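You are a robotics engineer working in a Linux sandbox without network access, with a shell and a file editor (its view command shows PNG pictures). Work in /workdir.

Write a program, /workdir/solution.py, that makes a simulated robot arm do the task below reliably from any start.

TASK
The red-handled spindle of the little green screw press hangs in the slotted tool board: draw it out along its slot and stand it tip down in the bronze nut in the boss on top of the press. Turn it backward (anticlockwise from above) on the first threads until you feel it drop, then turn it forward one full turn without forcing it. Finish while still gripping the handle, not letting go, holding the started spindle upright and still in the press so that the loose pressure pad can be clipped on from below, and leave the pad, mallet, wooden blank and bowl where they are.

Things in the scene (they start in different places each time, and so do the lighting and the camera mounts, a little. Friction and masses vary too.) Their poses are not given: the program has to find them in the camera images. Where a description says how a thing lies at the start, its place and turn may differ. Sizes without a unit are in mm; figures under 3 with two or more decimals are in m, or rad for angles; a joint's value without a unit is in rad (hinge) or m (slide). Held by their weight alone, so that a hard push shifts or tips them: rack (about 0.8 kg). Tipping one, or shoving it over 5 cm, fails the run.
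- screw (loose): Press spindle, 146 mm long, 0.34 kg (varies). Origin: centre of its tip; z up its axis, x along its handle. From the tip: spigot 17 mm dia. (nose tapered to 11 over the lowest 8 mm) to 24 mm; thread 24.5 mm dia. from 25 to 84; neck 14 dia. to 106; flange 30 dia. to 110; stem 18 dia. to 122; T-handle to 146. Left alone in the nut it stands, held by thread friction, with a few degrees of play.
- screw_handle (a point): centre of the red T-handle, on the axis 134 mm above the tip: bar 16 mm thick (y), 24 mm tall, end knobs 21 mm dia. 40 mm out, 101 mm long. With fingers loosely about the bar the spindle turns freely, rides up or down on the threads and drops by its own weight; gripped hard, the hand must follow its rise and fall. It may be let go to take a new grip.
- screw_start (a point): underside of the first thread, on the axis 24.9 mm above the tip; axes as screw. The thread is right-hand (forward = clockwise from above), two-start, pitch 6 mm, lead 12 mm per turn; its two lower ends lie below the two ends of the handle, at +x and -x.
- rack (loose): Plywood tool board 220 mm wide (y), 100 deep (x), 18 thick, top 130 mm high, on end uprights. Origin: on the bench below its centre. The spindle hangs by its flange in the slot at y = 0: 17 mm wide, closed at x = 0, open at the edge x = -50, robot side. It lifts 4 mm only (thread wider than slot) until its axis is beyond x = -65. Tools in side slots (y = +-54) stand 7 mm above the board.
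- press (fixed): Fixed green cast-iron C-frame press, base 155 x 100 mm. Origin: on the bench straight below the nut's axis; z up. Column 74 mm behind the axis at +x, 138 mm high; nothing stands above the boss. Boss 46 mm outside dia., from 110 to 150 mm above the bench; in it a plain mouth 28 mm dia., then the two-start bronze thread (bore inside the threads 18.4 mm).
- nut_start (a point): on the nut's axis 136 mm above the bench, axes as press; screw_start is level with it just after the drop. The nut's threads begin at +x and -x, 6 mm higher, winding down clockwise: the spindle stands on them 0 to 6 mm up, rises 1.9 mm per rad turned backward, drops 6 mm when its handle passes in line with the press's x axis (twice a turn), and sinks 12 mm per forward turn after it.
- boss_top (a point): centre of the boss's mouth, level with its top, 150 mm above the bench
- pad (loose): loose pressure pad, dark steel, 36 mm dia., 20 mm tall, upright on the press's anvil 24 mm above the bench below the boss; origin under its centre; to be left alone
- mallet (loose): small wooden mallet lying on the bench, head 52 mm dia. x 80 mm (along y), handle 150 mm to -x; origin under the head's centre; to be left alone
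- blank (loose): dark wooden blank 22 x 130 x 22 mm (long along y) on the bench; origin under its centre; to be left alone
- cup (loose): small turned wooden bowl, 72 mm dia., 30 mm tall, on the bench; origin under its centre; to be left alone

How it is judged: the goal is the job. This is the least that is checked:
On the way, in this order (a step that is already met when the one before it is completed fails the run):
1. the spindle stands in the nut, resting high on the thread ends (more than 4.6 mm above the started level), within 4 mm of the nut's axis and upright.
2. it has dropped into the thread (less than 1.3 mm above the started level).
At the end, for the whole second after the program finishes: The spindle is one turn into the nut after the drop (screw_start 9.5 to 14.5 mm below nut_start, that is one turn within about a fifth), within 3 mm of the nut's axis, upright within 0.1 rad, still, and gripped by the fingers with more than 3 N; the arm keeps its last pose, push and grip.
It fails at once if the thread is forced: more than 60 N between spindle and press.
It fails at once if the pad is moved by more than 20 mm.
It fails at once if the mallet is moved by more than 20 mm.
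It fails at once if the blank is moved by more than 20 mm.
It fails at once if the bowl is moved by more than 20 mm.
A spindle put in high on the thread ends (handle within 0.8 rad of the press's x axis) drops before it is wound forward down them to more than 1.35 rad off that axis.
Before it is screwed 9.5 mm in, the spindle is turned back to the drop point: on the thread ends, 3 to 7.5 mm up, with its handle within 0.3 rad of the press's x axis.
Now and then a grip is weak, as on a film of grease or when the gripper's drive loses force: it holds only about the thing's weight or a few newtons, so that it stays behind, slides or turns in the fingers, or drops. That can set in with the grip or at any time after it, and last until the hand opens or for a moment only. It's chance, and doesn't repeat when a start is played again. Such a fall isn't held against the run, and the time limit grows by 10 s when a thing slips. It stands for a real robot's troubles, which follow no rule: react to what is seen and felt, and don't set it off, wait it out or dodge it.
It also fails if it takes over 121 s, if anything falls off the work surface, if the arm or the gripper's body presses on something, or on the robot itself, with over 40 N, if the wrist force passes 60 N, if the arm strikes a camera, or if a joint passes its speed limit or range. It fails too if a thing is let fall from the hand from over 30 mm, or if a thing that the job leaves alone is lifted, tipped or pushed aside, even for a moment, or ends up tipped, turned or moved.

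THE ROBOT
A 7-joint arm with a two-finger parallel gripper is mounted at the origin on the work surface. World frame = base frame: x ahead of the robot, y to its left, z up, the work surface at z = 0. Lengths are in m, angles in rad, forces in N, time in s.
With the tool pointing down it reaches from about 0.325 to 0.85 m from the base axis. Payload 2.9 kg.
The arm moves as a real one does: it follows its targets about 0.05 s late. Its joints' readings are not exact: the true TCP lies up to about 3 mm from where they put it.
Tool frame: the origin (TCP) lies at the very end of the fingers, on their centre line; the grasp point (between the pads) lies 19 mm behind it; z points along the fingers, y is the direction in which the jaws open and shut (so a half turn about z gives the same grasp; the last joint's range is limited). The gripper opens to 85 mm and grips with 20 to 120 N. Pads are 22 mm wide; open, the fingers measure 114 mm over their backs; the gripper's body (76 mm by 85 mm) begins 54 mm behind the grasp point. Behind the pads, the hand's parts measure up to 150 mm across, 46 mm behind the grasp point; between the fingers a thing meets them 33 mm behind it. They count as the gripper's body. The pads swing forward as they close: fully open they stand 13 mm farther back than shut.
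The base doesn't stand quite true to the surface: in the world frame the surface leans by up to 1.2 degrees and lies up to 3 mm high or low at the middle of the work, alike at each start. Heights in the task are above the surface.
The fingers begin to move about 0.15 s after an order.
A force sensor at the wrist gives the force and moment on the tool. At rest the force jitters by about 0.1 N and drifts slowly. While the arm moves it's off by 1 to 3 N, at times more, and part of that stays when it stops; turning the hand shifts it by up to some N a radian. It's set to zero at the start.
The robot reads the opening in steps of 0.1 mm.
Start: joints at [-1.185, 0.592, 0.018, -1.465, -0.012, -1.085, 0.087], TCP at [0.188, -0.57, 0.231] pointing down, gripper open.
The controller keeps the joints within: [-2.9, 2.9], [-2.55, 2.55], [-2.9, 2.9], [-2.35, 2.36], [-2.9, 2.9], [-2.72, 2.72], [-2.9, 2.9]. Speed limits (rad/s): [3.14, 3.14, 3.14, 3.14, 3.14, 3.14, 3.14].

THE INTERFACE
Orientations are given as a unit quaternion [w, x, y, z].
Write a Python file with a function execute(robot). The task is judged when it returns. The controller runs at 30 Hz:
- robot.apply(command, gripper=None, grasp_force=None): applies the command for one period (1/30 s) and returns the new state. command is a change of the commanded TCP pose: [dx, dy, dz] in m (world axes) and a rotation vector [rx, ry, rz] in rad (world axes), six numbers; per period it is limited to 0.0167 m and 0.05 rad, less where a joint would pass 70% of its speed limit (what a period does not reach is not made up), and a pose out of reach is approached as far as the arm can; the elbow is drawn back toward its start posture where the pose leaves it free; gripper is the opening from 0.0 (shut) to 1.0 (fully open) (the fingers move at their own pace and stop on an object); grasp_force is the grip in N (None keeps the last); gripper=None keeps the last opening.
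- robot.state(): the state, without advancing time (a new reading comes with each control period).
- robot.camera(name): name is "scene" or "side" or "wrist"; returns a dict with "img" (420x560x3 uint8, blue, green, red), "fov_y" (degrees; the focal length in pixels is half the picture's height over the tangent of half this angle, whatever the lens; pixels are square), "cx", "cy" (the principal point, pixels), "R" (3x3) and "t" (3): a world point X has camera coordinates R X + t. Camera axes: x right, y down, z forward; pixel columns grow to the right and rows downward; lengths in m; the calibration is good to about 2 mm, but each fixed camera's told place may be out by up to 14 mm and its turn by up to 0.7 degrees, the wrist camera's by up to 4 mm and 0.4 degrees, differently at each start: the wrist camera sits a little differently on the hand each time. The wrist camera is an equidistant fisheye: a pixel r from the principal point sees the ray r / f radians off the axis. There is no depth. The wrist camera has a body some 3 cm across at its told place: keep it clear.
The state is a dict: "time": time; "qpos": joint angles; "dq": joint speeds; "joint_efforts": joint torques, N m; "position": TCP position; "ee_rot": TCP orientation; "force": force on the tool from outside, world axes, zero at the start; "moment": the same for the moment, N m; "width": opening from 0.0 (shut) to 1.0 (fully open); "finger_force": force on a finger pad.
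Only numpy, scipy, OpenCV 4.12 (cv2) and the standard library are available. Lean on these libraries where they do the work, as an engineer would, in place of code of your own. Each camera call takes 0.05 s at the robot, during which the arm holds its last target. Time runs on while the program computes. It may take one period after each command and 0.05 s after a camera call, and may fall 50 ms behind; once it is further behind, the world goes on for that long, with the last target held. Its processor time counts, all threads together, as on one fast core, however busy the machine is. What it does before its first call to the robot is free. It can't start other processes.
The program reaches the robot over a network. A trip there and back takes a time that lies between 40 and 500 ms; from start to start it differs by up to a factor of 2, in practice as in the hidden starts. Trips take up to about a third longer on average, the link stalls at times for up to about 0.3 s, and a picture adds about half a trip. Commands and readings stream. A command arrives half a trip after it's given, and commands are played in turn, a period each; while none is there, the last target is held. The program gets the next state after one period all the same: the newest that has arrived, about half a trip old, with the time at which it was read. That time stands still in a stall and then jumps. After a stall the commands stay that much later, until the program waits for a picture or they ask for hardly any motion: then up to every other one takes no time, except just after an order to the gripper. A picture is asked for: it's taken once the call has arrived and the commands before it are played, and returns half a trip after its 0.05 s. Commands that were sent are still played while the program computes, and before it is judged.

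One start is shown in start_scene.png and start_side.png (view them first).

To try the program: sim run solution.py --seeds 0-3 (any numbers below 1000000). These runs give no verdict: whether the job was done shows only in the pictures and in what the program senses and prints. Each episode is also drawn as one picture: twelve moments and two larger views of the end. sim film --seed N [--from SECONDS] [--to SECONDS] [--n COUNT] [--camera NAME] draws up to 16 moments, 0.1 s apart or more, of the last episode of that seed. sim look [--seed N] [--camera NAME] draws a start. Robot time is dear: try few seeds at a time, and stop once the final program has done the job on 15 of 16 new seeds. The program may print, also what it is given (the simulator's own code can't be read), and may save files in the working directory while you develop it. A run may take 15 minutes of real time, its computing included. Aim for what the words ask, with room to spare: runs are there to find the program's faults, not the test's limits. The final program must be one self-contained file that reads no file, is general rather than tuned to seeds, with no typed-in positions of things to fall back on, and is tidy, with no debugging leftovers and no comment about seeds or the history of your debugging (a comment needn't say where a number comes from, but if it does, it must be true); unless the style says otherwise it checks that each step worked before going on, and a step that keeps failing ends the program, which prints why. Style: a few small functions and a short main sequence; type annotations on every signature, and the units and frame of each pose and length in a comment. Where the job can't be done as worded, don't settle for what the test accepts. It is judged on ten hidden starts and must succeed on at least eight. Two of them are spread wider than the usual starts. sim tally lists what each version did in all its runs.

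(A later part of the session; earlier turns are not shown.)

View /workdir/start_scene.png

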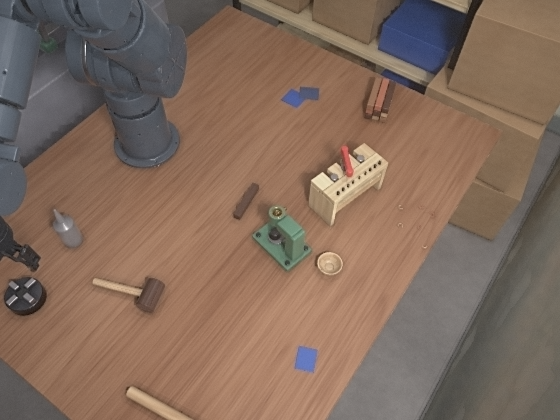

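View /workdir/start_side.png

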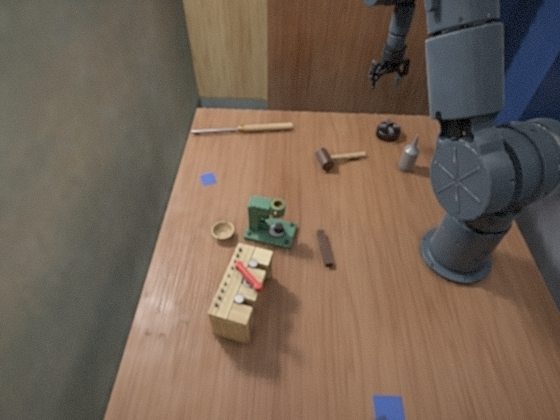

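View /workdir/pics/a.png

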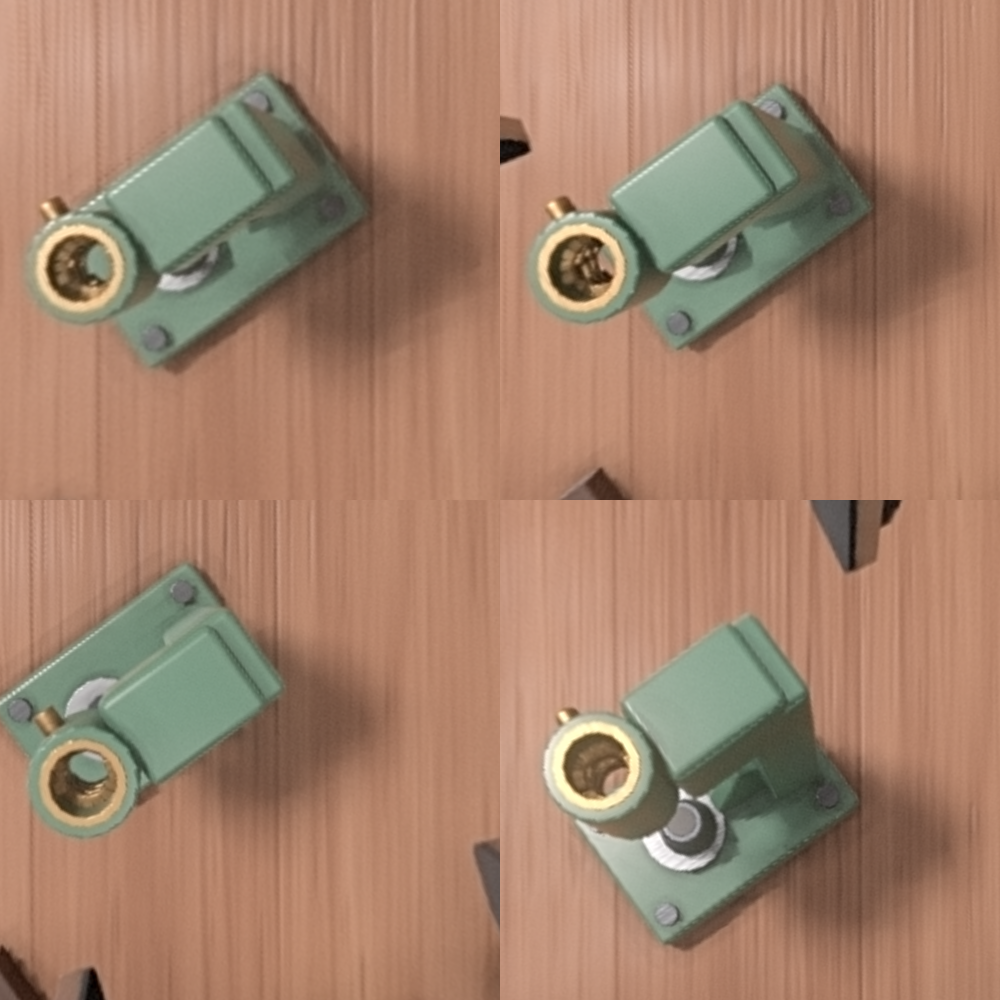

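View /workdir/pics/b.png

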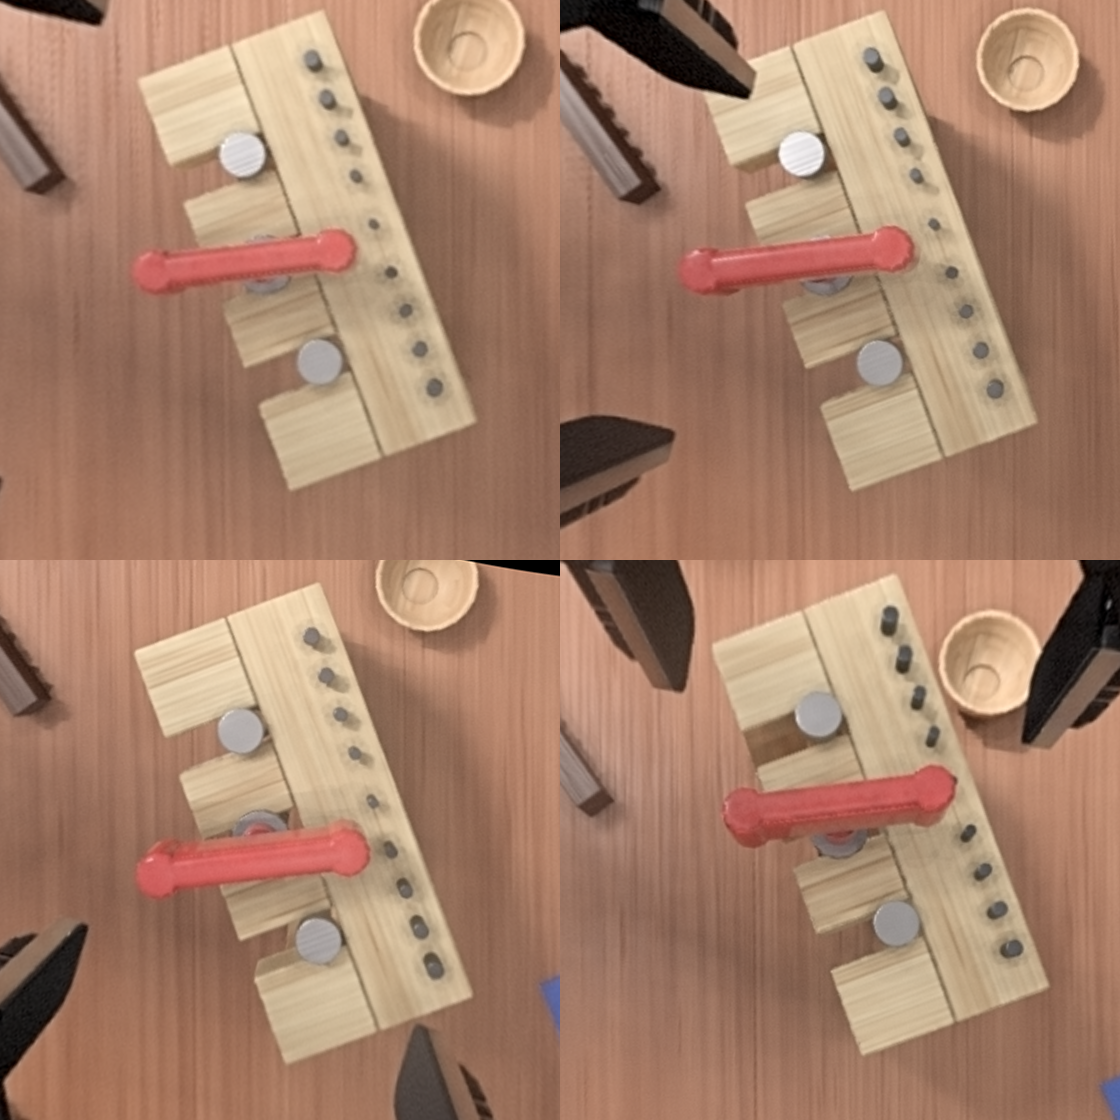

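```bash
cd /workdir; for s in 4 5 6 7 8 9; do sim look --seed $s; sim look --seed $s --camera side; done >/dev/null; ls pics; cat > dev/v3.py <<'E'
import pickle,numpy as np,cv2
np.set_printoptions(precision=4,suppress=True,linewidth=180)
log,pics=pickle.load(open('data/p1_6045.pkl','rb'))
for i in list(range(236,350,4)):
    P,Q,s=log[i];print(i,round(s['time'],2),s['qpos'],(s['position']-P)*1e3)
ims=[cv2.imread(f'pics/look_{i}.png') for i in range(5,17)]
def idx(im):
    b,g,r=cv2.split(im.astype(np.float32));return (2*g-r-b)/(r+g+b+30)
out=[]
for im in ims:
    x=idx(im);o=im.copy();o[x>.09]=(0,255,0);o[x<-.2]=(255,0,255);out.append(o)
cv2.imwrite('pics/a.png',np.vstack([np.hstack(out[i:i+3]) for i in range(0,12,3)]))
E
python3 dev/v3.py
```

View /workdir/pics/a.png

```text
a.png
b.png
film_1_1.png
look_1.png
look_10.png
look_11.png
look_12.png
look_13.png
look_14.png
look_15.png
look_16.png
look_2.png
look_3.png
look_4.png
look_5.png
look_6.png
look_7.png
look_8.png
look_9.png
236 9.41 [ 0.3916  0.4041  0.1    -1.7451 -0.0494 -0.9917  0.133 ] [-1.2682 -4.0589  2.1075]
240 9.96 [ 0.4077  0.4096  0.0783 -1.7376 -0.0398 -0.9909  0.124 ] [-0.785  -3.8134  2.2646]
244 10.08 [ 0.4077  0.4096  0.0783 -1.7371 -0.0399 -0.9909  0.124 ] [-0.5371 -3.6967  2.409 ]
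248 10.23 [ 0.4094  0.4105  0.0761 -1.7355 -0.0388 -0.9909  0.1152] [-0.1461 -3.455   2.4836]
252 10.37 [ 0.4107  0.4116  0.0736 -1.7346 -0.0371 -0.9909  0.0858] [-0.1936 -3.5897  2.2437]
256 10.48 [ 0.4108  0.4115  0.0736 -1.7346 -0.0372 -0.9909  0.0418] [-0.1602 -3.5286  2.3135]
260 10.62 [ 0.4104  0.4114  0.0747 -1.7346 -0.0372 -0.9909 -0.0313] [-0.2249 -3.1793  2.2695]
264 10.76 [ 0.4049  0.4116  0.0847 -1.7346 -0.0371 -0.9882 -0.1167] [0.7766 0.0191 1.6198]
268 10.89 [ 0.3957  0.4116  0.0968 -1.7347 -0.0392 -0.9882 -0.2152] [1.7962 1.5412 1.0585]
272 11.02 [ 0.3857  0.4116  0.1094 -1.7387 -0.0443 -0.9882 -0.3169] [ 1.5021  1.251  -0.5845]
276 11.16 [ 0.3737  0.4082  0.1246 -1.744  -0.0498 -0.9882 -0.4401] [ 1.2567  1.1211 -0.8833]
280 11.28 [ 0.3631  0.4044  0.1381 -1.7483 -0.0545 -0.9882 -0.5529] [ 1.2975  1.1183 -0.6669]
284 11.43 [ 0.3514  0.4009  0.1528 -1.7529 -0.0596 -0.9882 -0.6822] [ 1.3117  1.1237 -0.6611]
288 11.55 [ 0.3419  0.3982  0.1648 -1.7566 -0.0637 -0.9882 -0.7949] [ 1.3731  1.1581 -0.6724]
292 11.69 [ 0.3326  0.3957  0.1764 -1.76   -0.0676 -0.9882 -0.9176] [ 1.5013  1.2252 -0.6671]
296 11.82 [ 0.3257  0.3939  0.1851 -1.7624 -0.0704 -0.9882 -1.0252] [ 1.6629  1.3083 -0.6602]
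300 11.95 [ 0.3211  0.3928  0.1908 -1.7638 -0.0722 -0.9882 -1.1164] [ 1.8284  1.4024 -0.6592]
304 12.08 [ 0.3187  0.3924  0.1938 -1.7643 -0.0729 -0.9882 -1.2003] [ 2.0163  1.5049 -0.6587]
308 12.22 [ 0.3185  0.3924  0.194  -1.7643 -0.073  -0.9882 -1.2678] [ 2.0473  1.5377 -0.6535]
312 12.35 [ 0.3185  0.3924  0.194  -1.7643 -0.073  -0.9882 -1.3128] [ 2.0451  1.5105 -0.669 ]
316 12.49 [ 0.3202  0.3925  0.1877 -1.7643 -0.073  -0.9882 -1.34  ] [ 2.2168 -1.0212 -0.4889]
320 12.62 [ 0.3289  0.3924  0.174  -1.7643 -0.073  -0.9882 -1.347 ] [ 1.6959 -4.0997  0.1141]
324 12.75 [ 0.3383  0.3923  0.1626 -1.7643 -0.0685 -0.9882 -1.3517] [-0.0053 -4.5535  0.3217]
328 13.32 [ 0.3637  0.3938  0.1301 -1.7486 -0.0532 -0.9948 -1.3648] [ 0.6706 -3.2754  5.06  ]
332 13.44 [ 0.3636  0.397   0.1301 -1.7487 -0.0532 -0.995  -1.3648] [ 0.158  -3.54    3.3234]
336 13.57 [ 0.3642  0.3987  0.1294 -1.7486 -0.0529 -0.9952 -1.3648] [-0.1074 -3.6318  2.5226]
340 13.72 [ 0.3747  0.4029  0.1146 -1.7426 -0.0458 -0.9959 -1.3601] [ 0.1155 -3.5176  2.5117]
344 13.85 [ 0.3855  0.4069  0.1004 -1.7377 -0.0398 -0.9964 -1.3397] [-0.0041 -3.5413  2.3411]
348 13.99 [ 0.3984  0.4115  0.0835 -1.7319 -0.0324 -0.9969 -1.3064] [-0.0732 -3.4045  2.3116]
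```

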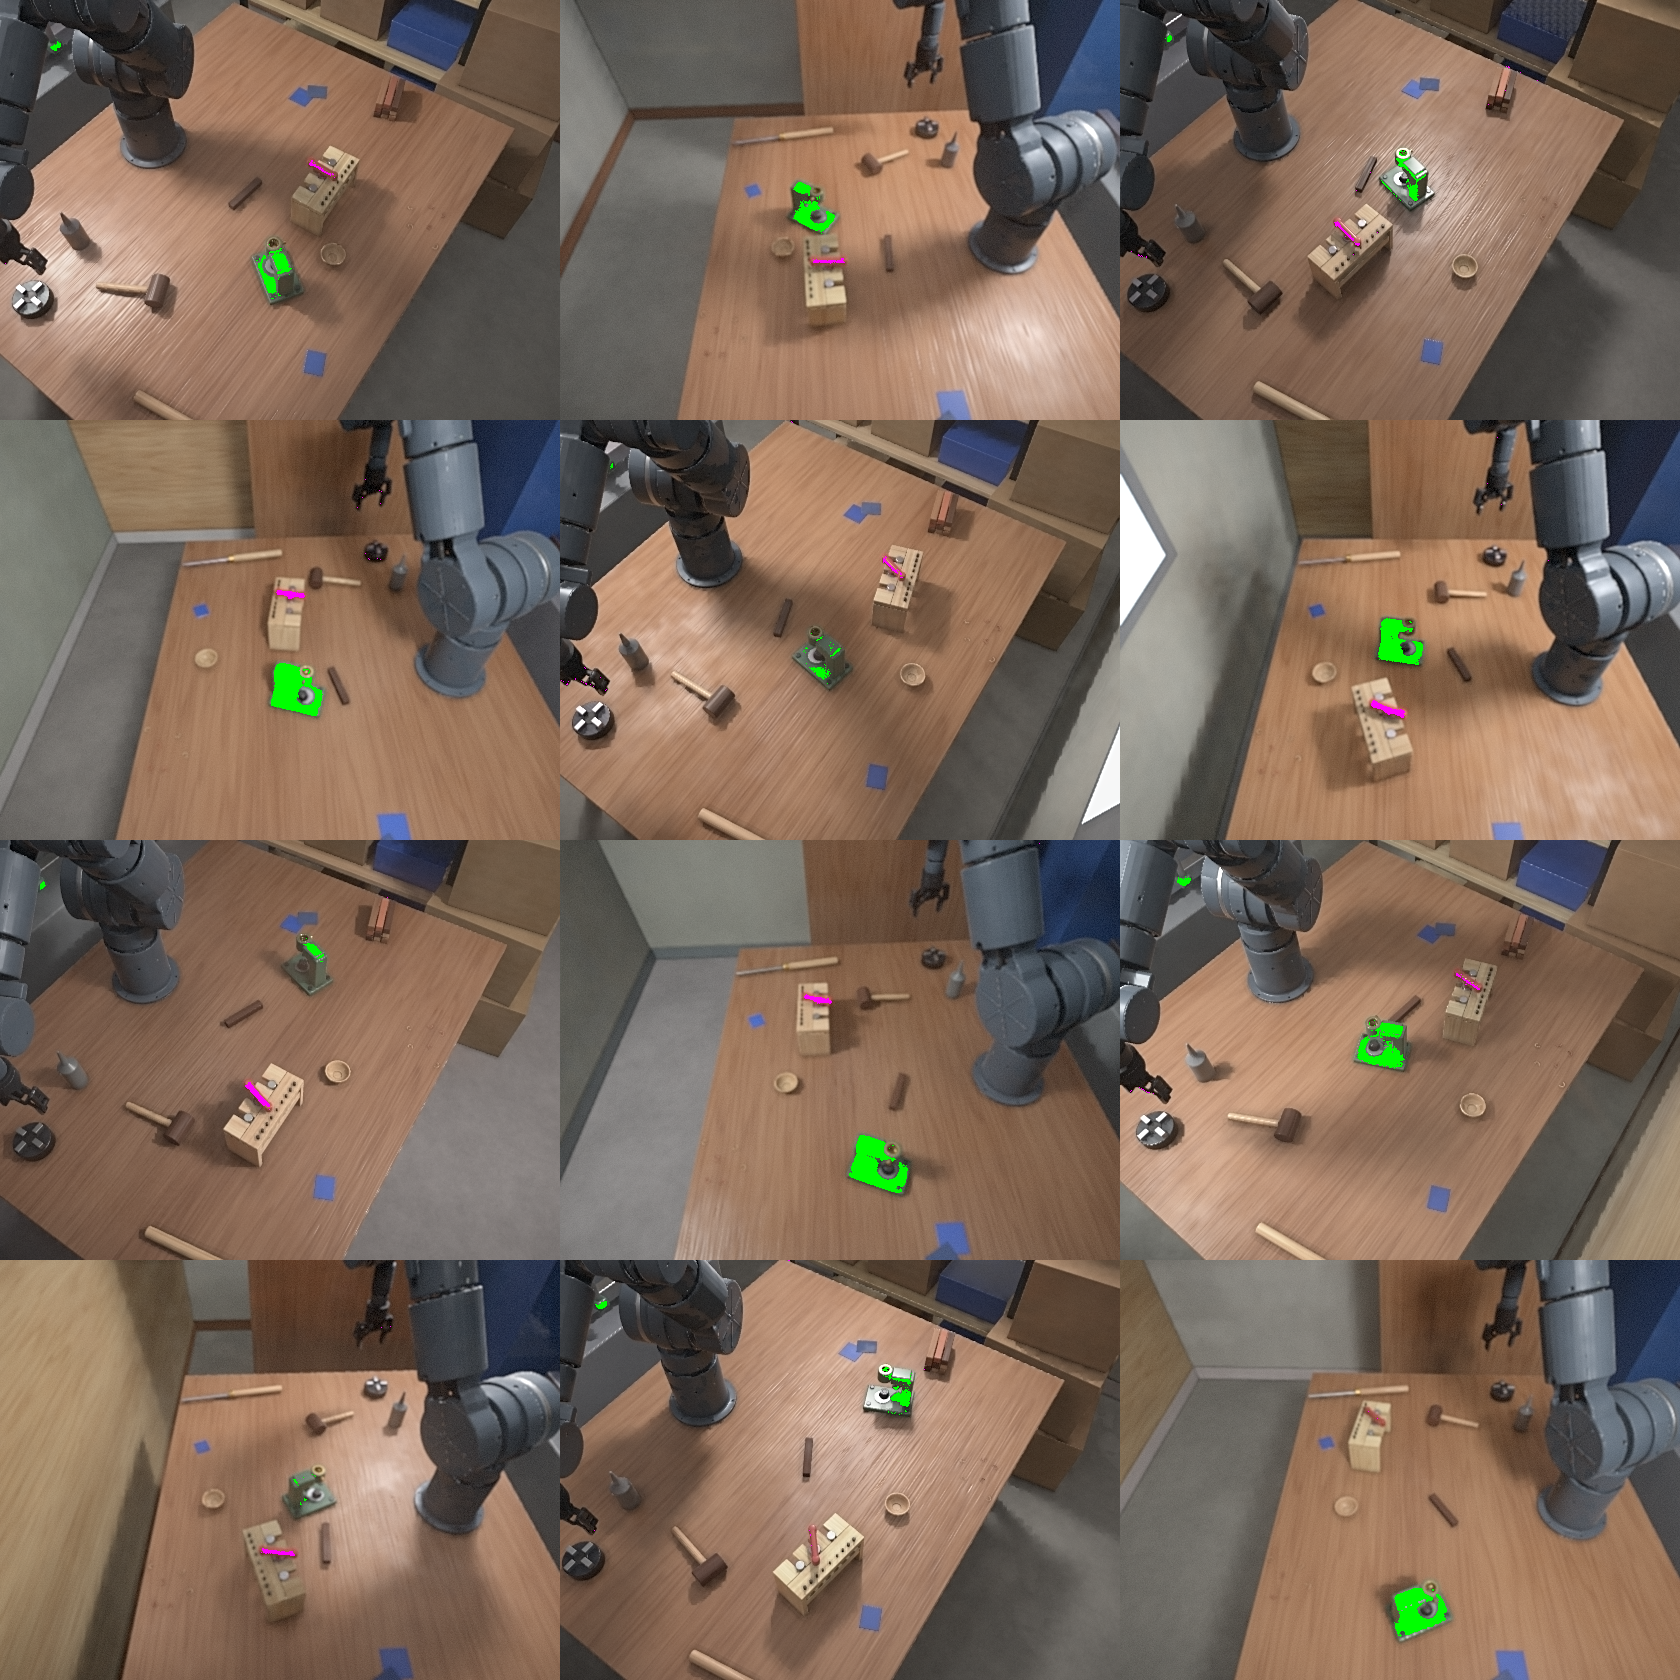

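```bash
cd /workdir; cat > dev/vis.py <<'E'
from dataclasses import dataclass
from typing import Any, Callable, Optional

import cv2
import numpy as np
from scipy import ndimage, optimize
from scipy.spatial.transform import Rotation

Array = np.ndarray
GREEN = np.array([-1.0, 2.0, -1.0])
WARM = np.array([-1.0, 0.0, 1.0])

@dataclass
class View:
    image: Array
    rot: Array
    eye: Array
    focal: float
    centre: Array
    fisheye: bool

def mk(c,fish):
    rot=np.asarray(c['R'])
    return View(c['img'].astype(np.float32),rot,-rot.T@c['t'],210/np.tan(np.radians(c['fov_y'])/2),np.array([c['cx'],c['cy']]),fish)

def project(view, points):
    p=(points-view.eye)@view.rot.T
    r=np.hypot(p[...,0],p[...,1])+1e-9
    k=np.arctan2(r,p[...,2])/r if view.fisheye else 1/p[...,2]
    return view.centre+view.focal*k[...,None]*p[...,:2]

def tint(view,colour):
    im=cv2.GaussianBlur(view.image,(0,0),1.0)
    return (im@colour/(im.sum(2)+60)).astype(np.float32)

def sample(view,shade,points):
    uv=project(view,points)
    return ndimage.map_coordinates(shade,[uv[...,1],uv[...,0]],order=1,mode='nearest')

def spot(views,colour,height,size):
    grid=np.stack(np.meshgrid(np.arange(.25,.88,.005),np.arange(-.55,.55,.005),[height]),-1)[:,:,0]
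    score=0
    for v in views:
        m=sample(v,tint(v,colour),grid)
        m=ndimage.gaussian_filter(m,size/.005)-ndimage.median_filter(m[::6,::6],7).repeat(6,0).repeat(6,1)[:m.shape[0],:m.shape[1]]
        score=score+ndimage.maximum_filter(m,7)
    score=ndimage.gaussian_filter(score,2)
    return grid.reshape(-1,3)[score.argmax()],score

def arc(x,radius,a0,a1,n,gap):
    a=np.linspace(a0,a1,n,endpoint=False)+(a1-a0)/n/2
    nrm=np.c_[np.cos(a),np.sin(a),0*a]
    return np.stack([[x,0,0]+nrm*(radius-gap),[x,0,0]+nrm*(radius+gap)],1)
def line(a,b,n,gap):
    a,b=np.array(a),np.array(b)
    p=a+np.outer((np.arange(n)+.5)/n,b-a);nrm=np.cross(b-a,[0,0,1]);nrm*=gap/np.linalg.norm(nrm)
    return np.stack([p-nrm,p+nrm],1)
def poly(c,z,step,gap):
    c=[np.r_[p,z] for p in c]
    return np.concatenate([line(a,b,max(1,round(np.linalg.norm(b-a)/step)),gap) for a,b in zip(c,c[1:]+c[:1])])
def box(x0,x1,w,z,step,gap): return poly([(x0,-w),(x1,-w),(x1,w),(x0,w)],z,step,gap)

def fit(view,colour,outline,guess,reach,step,yaws):
    shade=tint(view,colour)
    def contrast(poses):
        c,s=np.cos(poses[:,2,None,None]),np.sin(poses[:,2,None,None])
        x,y,z=np.moveaxis(outline,-1,0)
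        pts=guess+np.stack(np.broadcast_arrays(poses[:,0,None,None]+c*x-s*y,poses[:,1,None,None]+s*x+c*y,z),-1)
        v=sample(view,shade,pts)
        return (v[...,0]-v[...,1]).mean(1)
    o=np.arange(-reach,reach+step/2,step)
    g=np.stack(np.meshgrid(o,o,yaws),-1).reshape(-1,3)
    b=g[contrast(g).argmax()]
    r=optimize.minimize(lambda p:-contrast(p[None])[0],b,method='Nelder-Mead',options=dict(initial_simplex=b+np.vstack([np.zeros(3),np.diag([.002,.002,.04])]),xatol=5e-5,fatol=1,maxfev=200))
    return guess+[*r.x[:2],0],r.x[2],-r.fun
E
cat > dev/v4.py <<'E'
import sys;sys.path.insert(0,'dev')
from vis import *
import pickle,time
np.set_printoptions(precision=4,suppress=True,linewidth=180)
log,pics=pickle.load(open('data/p1_6045.pkl','rb'))
F=[mk(p[1],False) for p in pics[:2]];W=[mk(p[1],True) for p in pics if p[0]=='wrist'][1:]
t=time.time();G,_=spot(F,GREEN,.07,.025);H,_=spot(F,-GREEN,.158,.008);print(G,H,time.time()-t)
RING=arc(0,.018,0,2*np.pi,24,.002)
for v in W[:4]:
    t=time.time();p,_,s=fit(v,WARM,RING,np.r_[G[:2],.15],.08,.002,[0.]);t=time.time()-t
    print(p,s,t,[(x,np.round(fit(v,-WARM,box(x-.0775,x+.0775,.05,-.138,.012,.003),p,0,1,np.arange(-3.14,3.14,.05))[1:],3)) for x in (.03,)], fit(v,-WARM,box(.03-.0775,.03+.0775,.05,-.138,.012,.003),p,0,1,np.arange(-3.14,3.14,.05))[0]-p)
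HAN=np.concatenate([arc(.04,.0105,-1.8,1.8,8,.002),arc(-.04,.0105,np.pi-1.8,np.pi+1.8,8,.002),line((-.03,-.008,0),(.03,-.008,0),6,.003),line((.03,.008,0),(-.03,.008,0),6,.003)])
for v in W[4:]:
    t=time.time();p,y,s=fit(v,-GREEN,HAN,H,.04,.005,np.arange(-1.57,1.57,.15));t=time.time()-t
    r=fit(v,GREEN,box(-.05,.05,.11,0,.015,.003),np.r_[p[:2],.13],.016,.008,np.arange(-1.57,1.57,.06))
    print(p,y,s,t,r)
E
python3 dev/v4.py
```

```text
[0.455 0.26  0.07 ] [ 0.59  -0.135  0.158] 0.05559206008911133
[0.4233 0.1933 0.15  ] 0.05748019739985466 0.08052396774291992 [(0.03, array([0.627, 0.078]))] [-0.0077 -0.0056  0.    ]
[0.4231 0.1931 0.15  ] 0.07899880409240723 0.05946612358093262 [(0.03, array([0.637, 0.047]))] [0.0017 0.0008 0.    ]
[0.4232 0.1872 0.15  ] 0.10509836673736572 0.05839896202087402 [(0.03, array([0.629, 0.071]))] [-0.004 -0.006  0.   ]
[0.4294 0.1934 0.15  ] 0.043797578662633896 0.05402112007141113 [(0.03, array([0.622, 0.061]))] [-0.0069 -0.0038  0.    ]
[ 0.5951 -0.1294  0.158 ] 0.12441473733749386 0.13194458186626434 0.060231685638427734 (array([ 0.6184, -0.122 ,  0.13  ]), np.float64(0.35477010132213915), np.float64(0.04013197124004364))
[ 0.5956 -0.1295  0.158 ] 0.1234116332094084 0.14611776173114777 0.06619524955749512 (array([ 0.6189, -0.1225,  0.13  ]), np.float64(0.3561521866919384), np.float64(0.043366748839616776))
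[ 0.5944 -0.1384  0.158 ] 0.11052119231102531 0.13342902064323425 0.060781240463256836 (array([ 0.6161, -0.1289,  0.13  ]), np.float64(0.3572410141841669), np.float64(0.04676708206534386))
[ 0.6046 -0.1295  0.158 ] 0.1529834607142727 0.13623027503490448 0.05959153175354004 (array([ 0.624 , -0.1241,  0.13  ]), np.float64(0.35539183857508705), np.float64(0.0474555604159832))
```

```bash
cd /workdir; cat > dev/logger.py <<'E'


# ---- development logger (appended by dev/try.sh) ----
import pickle as _pk, traceback as _tb, os as _os
_execute = execute
_LOG = dict(steps=[], pics=[], marks=[])
_print = print
def print(*a, **k):
    t = _LOG['steps'][-1][3]['time'] if _LOG['steps'] else 0
    _LOG['marks'].append((len(_LOG['steps']), ' '.join(map(str, a))))
    _print('%.1f [%d]' % (t, len(_LOG['steps'])), *a, **k)
class _R:
    def __init__(s, r): s.r = r
    def state(s): return s.r.state()
    def apply(s, c, gripper=None, grasp_force=None):
        st = s.r.apply(c, gripper=gripper, grasp_force=grasp_force)
        _LOG['steps'].append((np.array(c), gripper, grasp_force, st)); return st
    def camera(s, n):
        c = s.r.camera(n); _LOG['pics'].append((n, c, len(_LOG['steps']), s.r.state())); return c
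def execute(robot):
    np.set_printoptions(precision=4, suppress=True, linewidth=170)
    try: _execute(_R(robot))
    except Exception: _print(_tb.format_exc())
    n = len([f for f in _os.listdir('/workdir/data') if f.startswith('r')])
    name = '/workdir/data/r%03d_%d.pkl' % (n, int(_LOG['pics'][0][1]['cx'] * 1000) % 1000)
    _pk.dump(_LOG, open(name, 'wb')); _print(name)
E
cat > dev/try.sh <<'E'
#!/bin/bash
cd /workdir; cat ${2:-solution.py} dev/logger.py > dev/logged.py; sim run dev/logged.py --seeds $1
E
chmod +x dev/try.sh
cat > dev/exp2.py <<'E'
from dataclasses import dataclass
from typing import Any, Callable, Optional

import cv2
import numpy as np
from scipy import ndimage, optimize
from scipy.spatial.transform import Rotation

Array = np.ndarray
DT=1/30
UP=np.array([0,0,1.])
def red(b,g,r): return r+b-2*g
def yellow(b,g,r): return 2*g-r-b
def green(b,g,r): return np.maximum(np.minimum(g-r,g-b),0)
def warm(b,g,r): return r-b
def cold(b,g,r): return b-r

@dataclass
class View:
    image: Array
    rot: Array
    eye: Array
    focal: float
    centre: Array
    fisheye: bool

def project(view, points):
    p=(points-view.eye)@view.rot.T
    r=np.hypot(p[...,0],p[...,1])+1e-9
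    k=np.arctan2(r,p[...,2])/r if view.fisheye else 1/p[...,2]
    return view.centre+view.focal*k[...,None]*p[...,:2]
def tint(view,colour):
    b,g,r=cv2.split(cv2.GaussianBlur(view.image,(0,0),1.0))
    return colour(b,g,r)/(b+g+r+60)
def sample(view,shade,points):
    uv=project(view,points)
    return ndimage.map_coordinates(shade,[uv[...,1],uv[...,0]],order=1,mode='nearest')
def spot(views,colour,height,size):
    grid=np.stack(np.meshgrid(np.arange(.25,.88,.005),np.arange(-.55,.55,.005),[height]),-1)[:,:,0]
    score=0
    for v in views:
        m=sample(v,tint(v,colour),grid)
        m=np.maximum(m-np.median(m),0)
        score=score+ndimage.maximum_filter(ndimage.gaussian_filter(m,size/.005),7)
    score=ndimage.gaussian_filter(score,2)
    return grid.reshape(-1,3)[score.argmax()]
def arc(x,radius,a0,a1,n,gap):
    a=np.linspace(a0,a1,n,endpoint=False)+(a1-a0)/n/2
    nrm=np.c_[np.cos(a),np.sin(a),0*a]
    return np.stack([[x,0,0]+nrm*(radius-gap),[x,0,0]+nrm*(radius+gap)],1)
def line(a,b,n,gap):
    a,b=np.array(a),np.array(b)
    p=a+np.outer((np.arange(n)+.5)/n,b-a);nrm=np.cross(b-a,[0,0,1]);nrm*=gap/np.linalg.norm(nrm)
    return np.stack([p-nrm,p+nrm],1)
def poly(c,z,step,gap):
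    c=[np.r_[p,z] for p in c]
    return np.concatenate([line(a,b,max(1,round(np.linalg.norm(b-a)/step)),gap) for a,b in zip(c,c[1:]+c[:1])])
def box(x0,x1,w,z,step,gap): return poly([(x0,-w),(x1,-w),(x1,w),(x0,w)],z,step,gap)
RING=arc(0,.018,0,2*np.pi,24,.002)
BASE=box(-.055,.1,.05,-.138,.012,.003)
BOARD=box(-.05,.05,.11,0,.015,.003)
HAN=np.concatenate([arc(.04,.0105,-1.8,1.8,8,.002),arc(-.04,.0105,np.pi-1.8,np.pi+1.8,8,.002),line((-.03,-.008,0),(.03,-.008,0),6,.003),line((.03,.008,0),(-.03,.008,0),6,.003)])
def fit(view,colour,outline,guess,reach,step,yaws):
    shade=tint(view,colour)
    def contrast(poses):
        c,s=np.cos(poses[:,2,None,None]),np.sin(poses[:,2,None,None])
        x,y,z=np.moveaxis(outline,-1,0)
        pts=guess+np.stack(np.broadcast_arrays(poses[:,0,None,None]+c*x-s*y,poses[:,1,None,None]+s*x+c*y,z),-1)
        v=sample(view,shade,pts)
        return (v[...,0]-v[...,1]).mean(1)
    o=np.arange(-reach,reach+step/2,step)
    g=np.stack(np.meshgrid(o,o,yaws),-1).reshape(-1,3)
    b=g[contrast(g).argmax()]
    r=optimize.minimize(lambda p:-contrast(p[None])[0],b,method='Nelder-Mead',options=dict(initial_simplex=b+np.vstack([np.zeros(3),np.diag([.002,.002,.04])]),xatol=1e-4,fatol=1,maxfev=150))
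    return guess+[*r.x[:2],0],r.x[2],-r.fun

def heading(y): return np.array([np.cos(y),np.sin(y),0])
def down(y): return Rotation.from_euler('xz',[np.pi,y])
def bearing(p): return np.arctan2(p[1],p[0])
def near(a,b,period=np.pi): return b+(a-b+period/2)%period-period/2
ALL=np.eye(3);XY=np.diag([1.,1,0])
class Arm:
    def __init__(s,robot):
        s.robot=robot;s.state=robot.state();s.pos=s.state['position'].copy()
        s.yaw=bearing(s.rot().apply([1,0,0]));s.bias=np.zeros(3)
    def rot(s): return Rotation.from_quat(s.state['ee_rot'],scalar_first=True)
    def force(s): return s.state['force']-s.bias
    def step(s,shift=np.zeros(3),turn=0.,servo=None,**kw):
        s.pos=s.pos+shift;s.yaw+=turn;cmd=np.r_[shift,0,0,turn]
        if servo is not None:
            cmd[:3]+=1.3*DT*servo@np.clip(s.pos-s.state['position'],-.005,.005)
            cmd[3:]+=1.0*DT*np.cross(s.rot().apply(UP),-UP)
        s.state=s.robot.apply(cmd,**kw)
    def wait(s,t,servo=None):
        f=[]
        for _ in range(round(t/DT)): s.step(servo=servo);f.append(s.state['force'])
        return np.mean(f[-8:],0)
    def move(s,pos,yaw=None,speed=.35,servo=None,rate=1.4):
        d=pos-s.pos;r=0 if yaw is None else yaw-s.yaw
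        T=max(np.linalg.norm(d)/speed,abs(r)/rate,.05);ramp=min(.4,T+.1)
        n=int((T+ramp)/DT)+1;t=(np.arange(n)+.5)*DT
        w=np.sin(np.pi/2*np.minimum(1,np.minimum(t,n*DT-t)/ramp))**2
        for k in w/w.sum(): s.step(d*k,r*k,servo)
    def settle(s,servo=ALL,tol=.0005):
        s.wait(.5)
        for i in range(90):
            s.step(servo=servo)
            if np.linalg.norm(servo@(s.pos-s.state['position']))<tol and i>8: break
        print('settle',i,(s.state['position']-s.pos)*1e3,np.cross(s.rot().apply(UP),-UP))
    def grip(s,w,f=None,t=.9):
        s.step(gripper=w/.085,grasp_force=f);s.wait(t);print('grip',w,s.state['width']*85,s.state['finger_force'],s.force())
    def look(s,name='wrist'):
        if name=='wrist': s.wait(.25)
        c=s.robot.camera(name);rot=np.asarray(c['R'])
        return View(c['img'].astype(np.float32),rot,-rot.T@c['t'],210/np.tan(np.radians(c['fov_y'])/2),np.array([c['cx'],c['cy']]),name=='wrist')

def triangulate(groups):
    def res(x):
        out=[x[:3]/.003]
        for P,(z,obs) in zip(x[3:].reshape(-1,3),groups):
            out.append([(P[2]-z)/.005])
            for v,p in obs:
                d=(p-v.eye)/np.linalg.norm(p-v.eye)
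                out.append(np.cross(P-v.eye-v.rot.T@x[:3],d)/.0005)
        return np.concatenate(out)
    r=optimize.least_squares(res,np.r_[0,0,0,np.concatenate([g[1][-1][1] for g in groups])])
    print('BA',r.x,np.round(r.fun,1))
    return r.x[3:].reshape(-1,3),r.x[:3]

def execute(robot):
    arm=Arm(robot)
    F=[arm.look('scene'),arm.look('side')]
    G=spot(F,green,.07,.025);H=spot(F,red,.158,.008);print(G,H)
    arm.move(arm.pos+[.03,.05,.06])
    th=bearing(G);boss=np.r_[G[:2],.15];ob=[];ys=[]
    for dy,back,z,reach in ((-1.2,0,.27,.08),(-1.2,.06,.21,.012),(1.2,0,.21,.012)):
        arm.move(boss-back*heading(th+dy)+UP*(z-.15),th+dy)
        v=arm.look();boss,_,sc=fit(v,warm,RING,boss,reach,.002,[0.]);ob.append((v,boss))
        r=fit(v,cold,BASE,boss,.004,.004,np.arange(-3.14,3.14,.08));ys.append(r[1]);print(boss,sc,r)
    py=np.median(ys)
    H[2]=.158;hy=bearing(H);oh=[];rs=[]
    arm.move(arm.pos+UP*.03)
    for back,z,reach in ((0,.27,.04),(.05,.21,.01),(0,.195,.01)):
        arm.move(H-back*heading(hy)+UP*(z-.158),hy)
        v=arm.look();H,hy,sc=fit(v,red,HAN,H,reach,.005,hy+np.arange(-1.57,1.57,.15));oh.append((v,H));hy=near(hy,bearing(H))
        r=fit(v,yellow,BOARD,np.r_[H[:2]+.015*heading(bearing(H))[:2],.13],.024,.008,bearing(H)+np.arange(-1.57,1.57,.08));rs.append(r);print(H,hy,sc,r)
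    (boss,H),off=triangulate([(.15,ob),(.158,oh)])
    ry=rs[0][1]
    arm.step(gripper=.5)
    arm.move(H+UP*.03,hy);arm.settle(tol=.001)
    arm.move(H-UP*.008,speed=.06,servo=XY);arm.settle()
    arm.bias=arm.wait(.3);arm.grip(0,40);arm.look()
    arm.move(arm.pos+UP*.002);arm.settle();print('lifted',arm.force())
    d=-heading(ry)
    arm.move(arm.pos+d*.065,speed=.04,servo=ALL-np.outer(d,d));arm.wait(.4);print('drawn',arm.force());arm.look()
    arm.move(np.r_[arm.pos[:2],.315],speed=.25)
    y0=near(py-.45,bearing(boss)+.4)
    arm.move(np.r_[boss[:2],.315],y0)
    arm.move(boss+UP*(.126+.008));arm.step(grasp_force=20);arm.settle();arm.look()
    arm.bias=arm.wait(.4);print('descend')
    rest=boss[2]-.014+.006-.0019*.45-.0249+.126
    arm.move(np.r_[boss[:2],rest+.005],speed=.015,servo=XY)
    for i in range(150):
        arm.step(-UP*.003*DT)
        if arm.force()[2]>5: break
    arm.wait(.8);print('contact',arm.state['position'][2]-rest,arm.force());arm.look()
    arm.move(arm.pos,y0+.8,rate=.3);arm.wait(.6);print('back',arm.state['position'][2]-rest,arm.force())
    for i in range(150):
        arm.step(-UP*.003*DT)
        if arm.force()[2]>5: break
    arm.wait(.8);print('contact2',arm.state['position'][2]-rest,arm.force());arm.look()
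    arm.grip(.0185);arm.look()
    left=2*np.pi+.35;low=bearing(boss)-2.2
    while True:
        a=min(left,arm.yaw-low);left-=a
        arm.move(arm.pos-UP*a*.0019,arm.yaw-a,servo=XY,rate=1.0);arm.wait(.3);print('stroke',a,arm.force());arm.look()
        if left<1e-6: break
        arm.grip(.045,t=.4);p=arm.pos.copy()
        arm.move(p+UP*.035);arm.move(arm.pos,arm.yaw+np.pi);arm.look();arm.move(p,speed=.08,servo=XY);arm.grip(.0185)
    arm.settle(XY);arm.grip(0,30);arm.look();arm.wait(1)
E
dev/try.sh 2 dev/exp2.py
```

```text
seed 2: stopped at 42.48 s: the force at the wrist passed 60 N (42.48 s, 0.24 s of it while the program computed)
  peaks (forces smoothed over 0.04 s; joint_speed as a share of its limit): {'wrist_N': 60.48, 'joint_speed': 0.43}
  printed:
    0.0 [0] [ 0.585 -0.175  0.07 ] [0.635 0.26  0.158]
    3.4 [81] [ 0.5358 -0.174   0.15  ] 0.08239031583070755 (array([ 0.5356, -0.1726,  0.15  ]), np.float64(-0.5750469593122014), np.float64(0.10523670166730881))
    4.9 [110] [ 0.536  -0.1737  0.15  ] 0.14354588091373444 (array([ 0.5363, -0.1735,  0.15  ]), np.float64(-0.567534484859948), np.float64(0.11908043920993805))
    7.8 [182] [ 0.5339 -0.1805  0.15  ] 0.11819610744714737 (array([ 0.535 , -0.1805,  0.15  ]), np.float64(-0.5747584225342315), np.float64(0.09309139847755432))
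    10.5 [250] [0.6274 0.2397 0.158 ] -0.4318579386402228 0.13594190776348114 (array([0.6437, 0.2358, 0.13  ]), np.float64(-0.3365639037090774), np.float64(0.037612076848745346))
    12.3 [288] [0.6288 0.2451 0.158 ] -0.43192688466042095 0.1835089921951294 (array([0.6433, 0.2385, 0.13  ]), np.float64(-0.33249798851533396), np.float64(0.03736629709601402))
    13.4 [308] [0.6265 0.2454 0.158 ] -0.42887192293981036 0.17425599694252014 (array([0.6483, 0.2489, 0.13  ]), np.float64(-0.3355804964328261), np.float64(0.023296909406781197))
    13.4 [308] BA [ 0.     -0.004   0.0003  0.5362 -0.1776  0.1486  0.6331  0.2428  0.1635] [ 0.  -1.3  0.1 -0.3 -0.3  0.2  0.1  0.4 -0.1 -0.  -0.  -0.1  0.   1.1 -0.3  0.2  0.   0.5 -0.3 -0.1 -0.2  0.1  0.1]
    17.7 [421] settle 89 [0.4599 0.5172 1.998 ] [-0.0019  0.0027  0.    ]
    22.2 [558] settle 89 [-0.2083  1.5309  1.1721] [-0.0005  0.0018  0.    ]
    23.5 [595] grip 0 14.798360655737705 41.46725356578827 [-0.3485  0.2884  1.7448]
    27.9 [715] settle 89 [-1.0547  1.7763 -0.5813] [-0.001   0.0009  0.    ]
    27.9 [715] lifted [-0.1842  0.2984 -2.5978]
    30.3 [788] drawn [-0.3742  0.2509 -2.5928]
    36.1 [949] settle 46 [-0.0637 -0.3766  0.2852] [ 0.0006  0.0012 -0.    ]
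    37.3 [969] descend
    41.0 [1080] contact 0.0102558510635542 [-3.6037  3.494  45.0081]
seed 2 drawn, picture: /workdir/pics/film_2_2.png
1 run
```

```bash
cd /workdir; sim run --help >/dev/null; ls data; cat > dev/show.py <<'E'
import pickle,sys,glob,numpy as np,cv2
from scipy.spatial.transform import Rotation as Rot
np.set_printoptions(precision=2,suppress=True,linewidth=180,floatmode='fixed',sign=' ')
L=pickle.load(open(glob.glob('/workdir/data/r%03d*'%int(sys.argv[1]))[0],'rb'))
if sys.argv[2]=='p':
    P=L['pics'];ids=[int(a) for a in sys.argv[3:]] or range(len(P));im=[]
    for i in ids:
        x=P[i][1]['img'].copy();cv2.putText(x,'%d t=%.1f'%(i,P[i][3]['time']),(5,20),0,.6,(255,255,255),2);im.append(x)
    while len(im)%3: im.append(im[0]*0)
    cv2.imwrite('/workdir/pics/a.png',np.vstack([np.hstack(im[i:i+3]) for i in range(0,len(im),3)]))
else:
    a,b,k=map(int,sys.argv[2:5]);S=L['steps'];C=np.cumsum([s[0] for s in S],0)
    for i in range(a,min(b,len(S)),k):
        s=S[i][3];R=Rot.from_quat(s['ee_rot'],scalar_first=True).as_matrix()
        print(i,'%.2f'%s['time'],'cmd',(C[i]-C[a])[:3]*1e3,'%.2f'%(C[i]-C[a])[5],'pos',(s['position']-S[a][3]['position'])*1e3,'%.2f'%np.arctan2(R[1,0],R[0,0]),'tilt',R[:2,2]*1e3,'F',s['force'],'M',s['moment'],'w %.1f %.0f'%(s['width']*85,s['finger_force']))
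E
```

View /workdir/pics/film_2_2.png

```text
p1_6045.pkl
```

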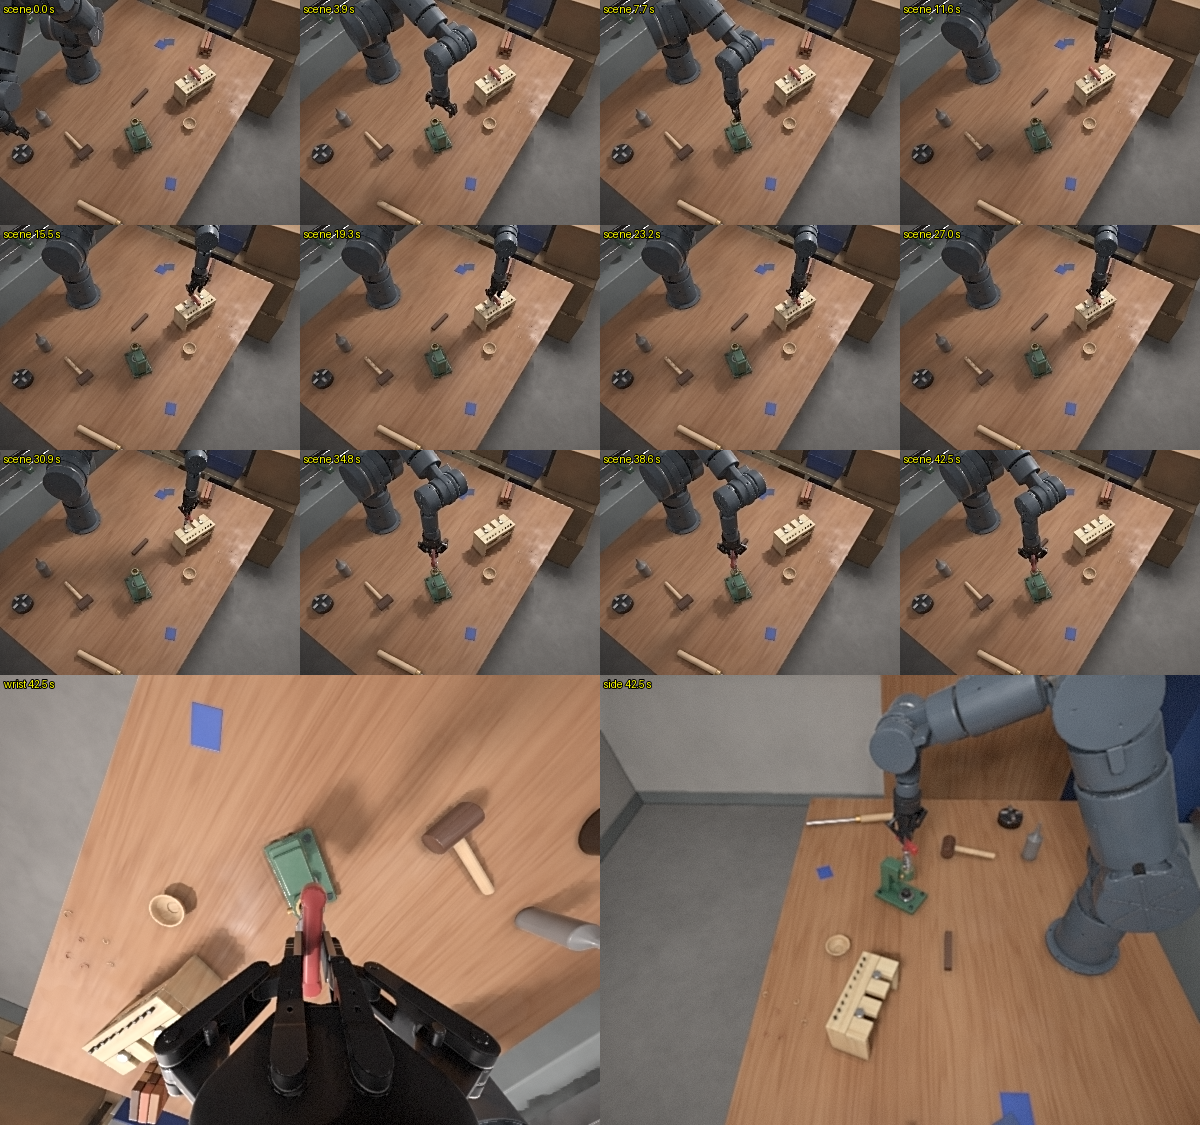

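```bash
cd /workdir; cat > dev/logger.py <<'E'


# ---- development logger (appended by dev/try.sh) ----
import pickle as _pk, traceback as _tb, os as _os
_execute = execute
_S = dict(n=0, t=0.0, f=None)
_print = print
def _put(*rec):
    _pk.dump(rec, _S['f']); _S['f'].flush()
def print(*a, **k):
    _put('mark', _S['n'], ' '.join(map(str, a)))
    _print('%.1f [%d]' % (_S['t'], _S['n']), *a, **k)
class _R:
    def __init__(s, r): s.r = r
    def state(s): return s.r.state()
    def apply(s, c, gripper=None, grasp_force=None):
        st = s.r.apply(c, gripper=gripper, grasp_force=grasp_force)
        _S['n'] += 1; _S['t'] = st['time']
        _put('step', np.array(c), gripper, grasp_force, st); return st
    def camera(s, n):
        c = s.r.camera(n); _put('pic', n, c, _S['n'], s.r.state()); return c
def execute(robot):
    np.set_printoptions(precision=4, suppress=True, linewidth=170)
    n = 0
    while True:
        try: _S['f'] = open('/workdir/data/r%03d.pkl' % n, 'xb'); break
        except FileExistsError: n += 1
    _print('log', n)
    try: _execute(_R(robot))
    except Exception: _print(_tb.format_exc())
E
cat > dev/load.py <<'E'
import pickle
def load(n):
    L=dict(steps=[],pics=[],marks=[]);f=open('/workdir/data/r%03d.pkl'%int(n),'rb')
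    while True:
        try: r=pickle.load(f)
        except Exception: return L
        L[r[0]+'s'].append(r[1:])
E
sed -i "s#^L=pickle.*#from load import load;L=load(sys.argv[1])#" dev/show.py
python3 - <<'E'
s=open('/workdir/dev/exp2.py').read()
s=s.replace("arm.move(np.r_[boss[:2],rest+.005],speed=.015,servo=XY)\n    for i in range(150):","arm.move(np.r_[boss[:2],rest+.032],speed=.015,servo=XY)\n    for i in range(450):")
s=s.replace("arm.move(arm.pos,y0+.8,rate=.3);","""
    for i in range(90):
        arm.step(UP*DT*.0001*np.clip(arm.force()[2]-6,0,40),turn=.8/90)
    """.lstrip())
s=s.replace("range(90):\n            s.step(servo","range(60):\n            s.step(servo")
s=s.replace("print('contact',arm.state['position'][2]-rest,arm.force());arm.look()","print('contact',arm.state['position'][2]-rest,arm.force());arm.look();arm.look('side');arm.look('scene')")
open('/workdir/dev/exp2.py','w').write(s)
E
dev/try.sh 2 dev/exp2.py
```

```text
seed 2: ran (84.44 s, 0.2 s of it while the program computed)
  peaks (forces smoothed over 0.04 s; joint_speed as a share of its limit): {'wrist_N': 50.44, 'joint_speed': 0.43}
  printed:
    log 0
    0.0 [0] [ 0.585 -0.175  0.07 ] [0.635 0.26  0.158]
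    3.4 [81] [ 0.5358 -0.174   0.15  ] 0.08239031583070755 (array([ 0.5356, -0.1726,  0.15  ]), np.float64(-0.5750469593122014), np.float64(0.10523670166730881))
    4.9 [110] [ 0.536  -0.1737  0.15  ] 0.1436680257320404 (array([ 0.5363, -0.1735,  0.15  ]), np.float64(-0.5676060757240018), np.float64(0.11911708861589432))
    7.8 [182] [ 0.5339 -0.1805  0.15  ] 0.1181752011179924 (array([ 0.535 , -0.1805,  0.15  ]), np.float64(-0.5752803593791527), np.float64(0.09316454827785492))
    10.5 [250] [0.6273 0.2397 0.158 ] -0.43298733899484 0.13576450943946838 (array([0.6436, 0.2358, 0.13  ]), np.float64(-0.33743918914210563), np.float64(0.03767324984073639))
    12.3 [288] [0.6289 0.245  0.158 ] -0.4326877231695134 0.18400521576404572 (array([0.6432, 0.2387, 0.13  ]), np.float64(-0.3349749331411094), np.float64(0.03760404884815216))
    13.4 [308] [0.6266 0.2455 0.158 ] -0.43035513307488626 0.1741652637720108 (array([0.6489, 0.2501, 0.13  ]), np.float64(-0.32756609911372336), np.float64(0.02247999981045723))
    13.4 [308] BA [ 0.0001 -0.0039  0.0004  0.5362 -0.1776  0.1487  0.6331  0.2427  0.1636] [ 0.  -1.3  0.1 -0.3 -0.3  0.2  0.1  0.4 -0.1 -0.  -0.  -0.1  0.1  1.1 -0.2  0.4 -0.   0.4 -0.4 -0.1 -0.2  0.1  0.1]
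    16.6 [391] settle 59 [ 0.1104  0.1349 -1.9771] [ 0.0005 -0.0015  0.    ]
    19.5 [478] settle 40 [-0.0732 -0.123  -0.1925] [-0.0001 -0.0003  0.    ]
    20.8 [515] grip 0 14.798360655737705 41.75066649913788 [ 0.4069 -0.4386  1.6171]
    24.2 [605] settle 59 [-1.518  -2.1789  0.2158] [ 0.0023 -0.003   0.    ]
    24.2 [605] lifted [ 0.3643  0.4067 -7.2698]
    26.6 [678] drawn [ 0.2856 -0.4601 -2.7215]
    32.3 [834] settle 41 [ 0.0174 -0.1449  0.4355] [ 0.0003  0.001  -0.    ]
    33.4 [854] descend
    44.1 [1175] contact 0.007237997809566271 [-2.6538  2.1343 16.6514]
    49.3 [1291] back 0.012176010150035416 [ 2.516   2.8468 -0.6409]
    53.6 [1419] contact2 0.0026197105807614085 [-1.2162  1.0845 12.8898]
    55.2 [1455] grip 0.0185 18.560655737704916 2.81763406898395e-05 [-0.0494  0.1101  3.0377]
    58.9 [1553] stroke 2.2947830876522266 [-0.6248  0.2572  2.475 ]
    60.1 [1574] grip 0.045 22.072131147540986 0.0 [-0.3184  0.1285  2.6265]
    65.6 [1725] grip 0.0185 18.560655737704916 0.0 [-0.1551  0.0499  2.6964]
    69.5 [1841] stroke 3.141592653589792 [-0.2448  0.8223  2.4688]
    70.6 [1862] grip 0.045 20.94344262295082 0.0 [ 0.2617 -0.8778  2.5718]
    76.1 [2014] grip 0.0185 18.560655737704916 0.12255647678102832 [-0.0134  0.2501  2.6752]
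    78.0 [2071] stroke 1.1968095659375675 [0.6431 0.2903 2.4464]
    80.2 [2121] settle 26 [-0.3846  0.0144  0.1306] [-0.0011 -0.0012  0.    ]
    81.2 [2149] grip 0 15.174590163934424 32.20611333847046 [ 0.08   -0.361   4.9668]
seed 2 drawn, picture: /workdir/pics/film_3_2.png
1 run
```

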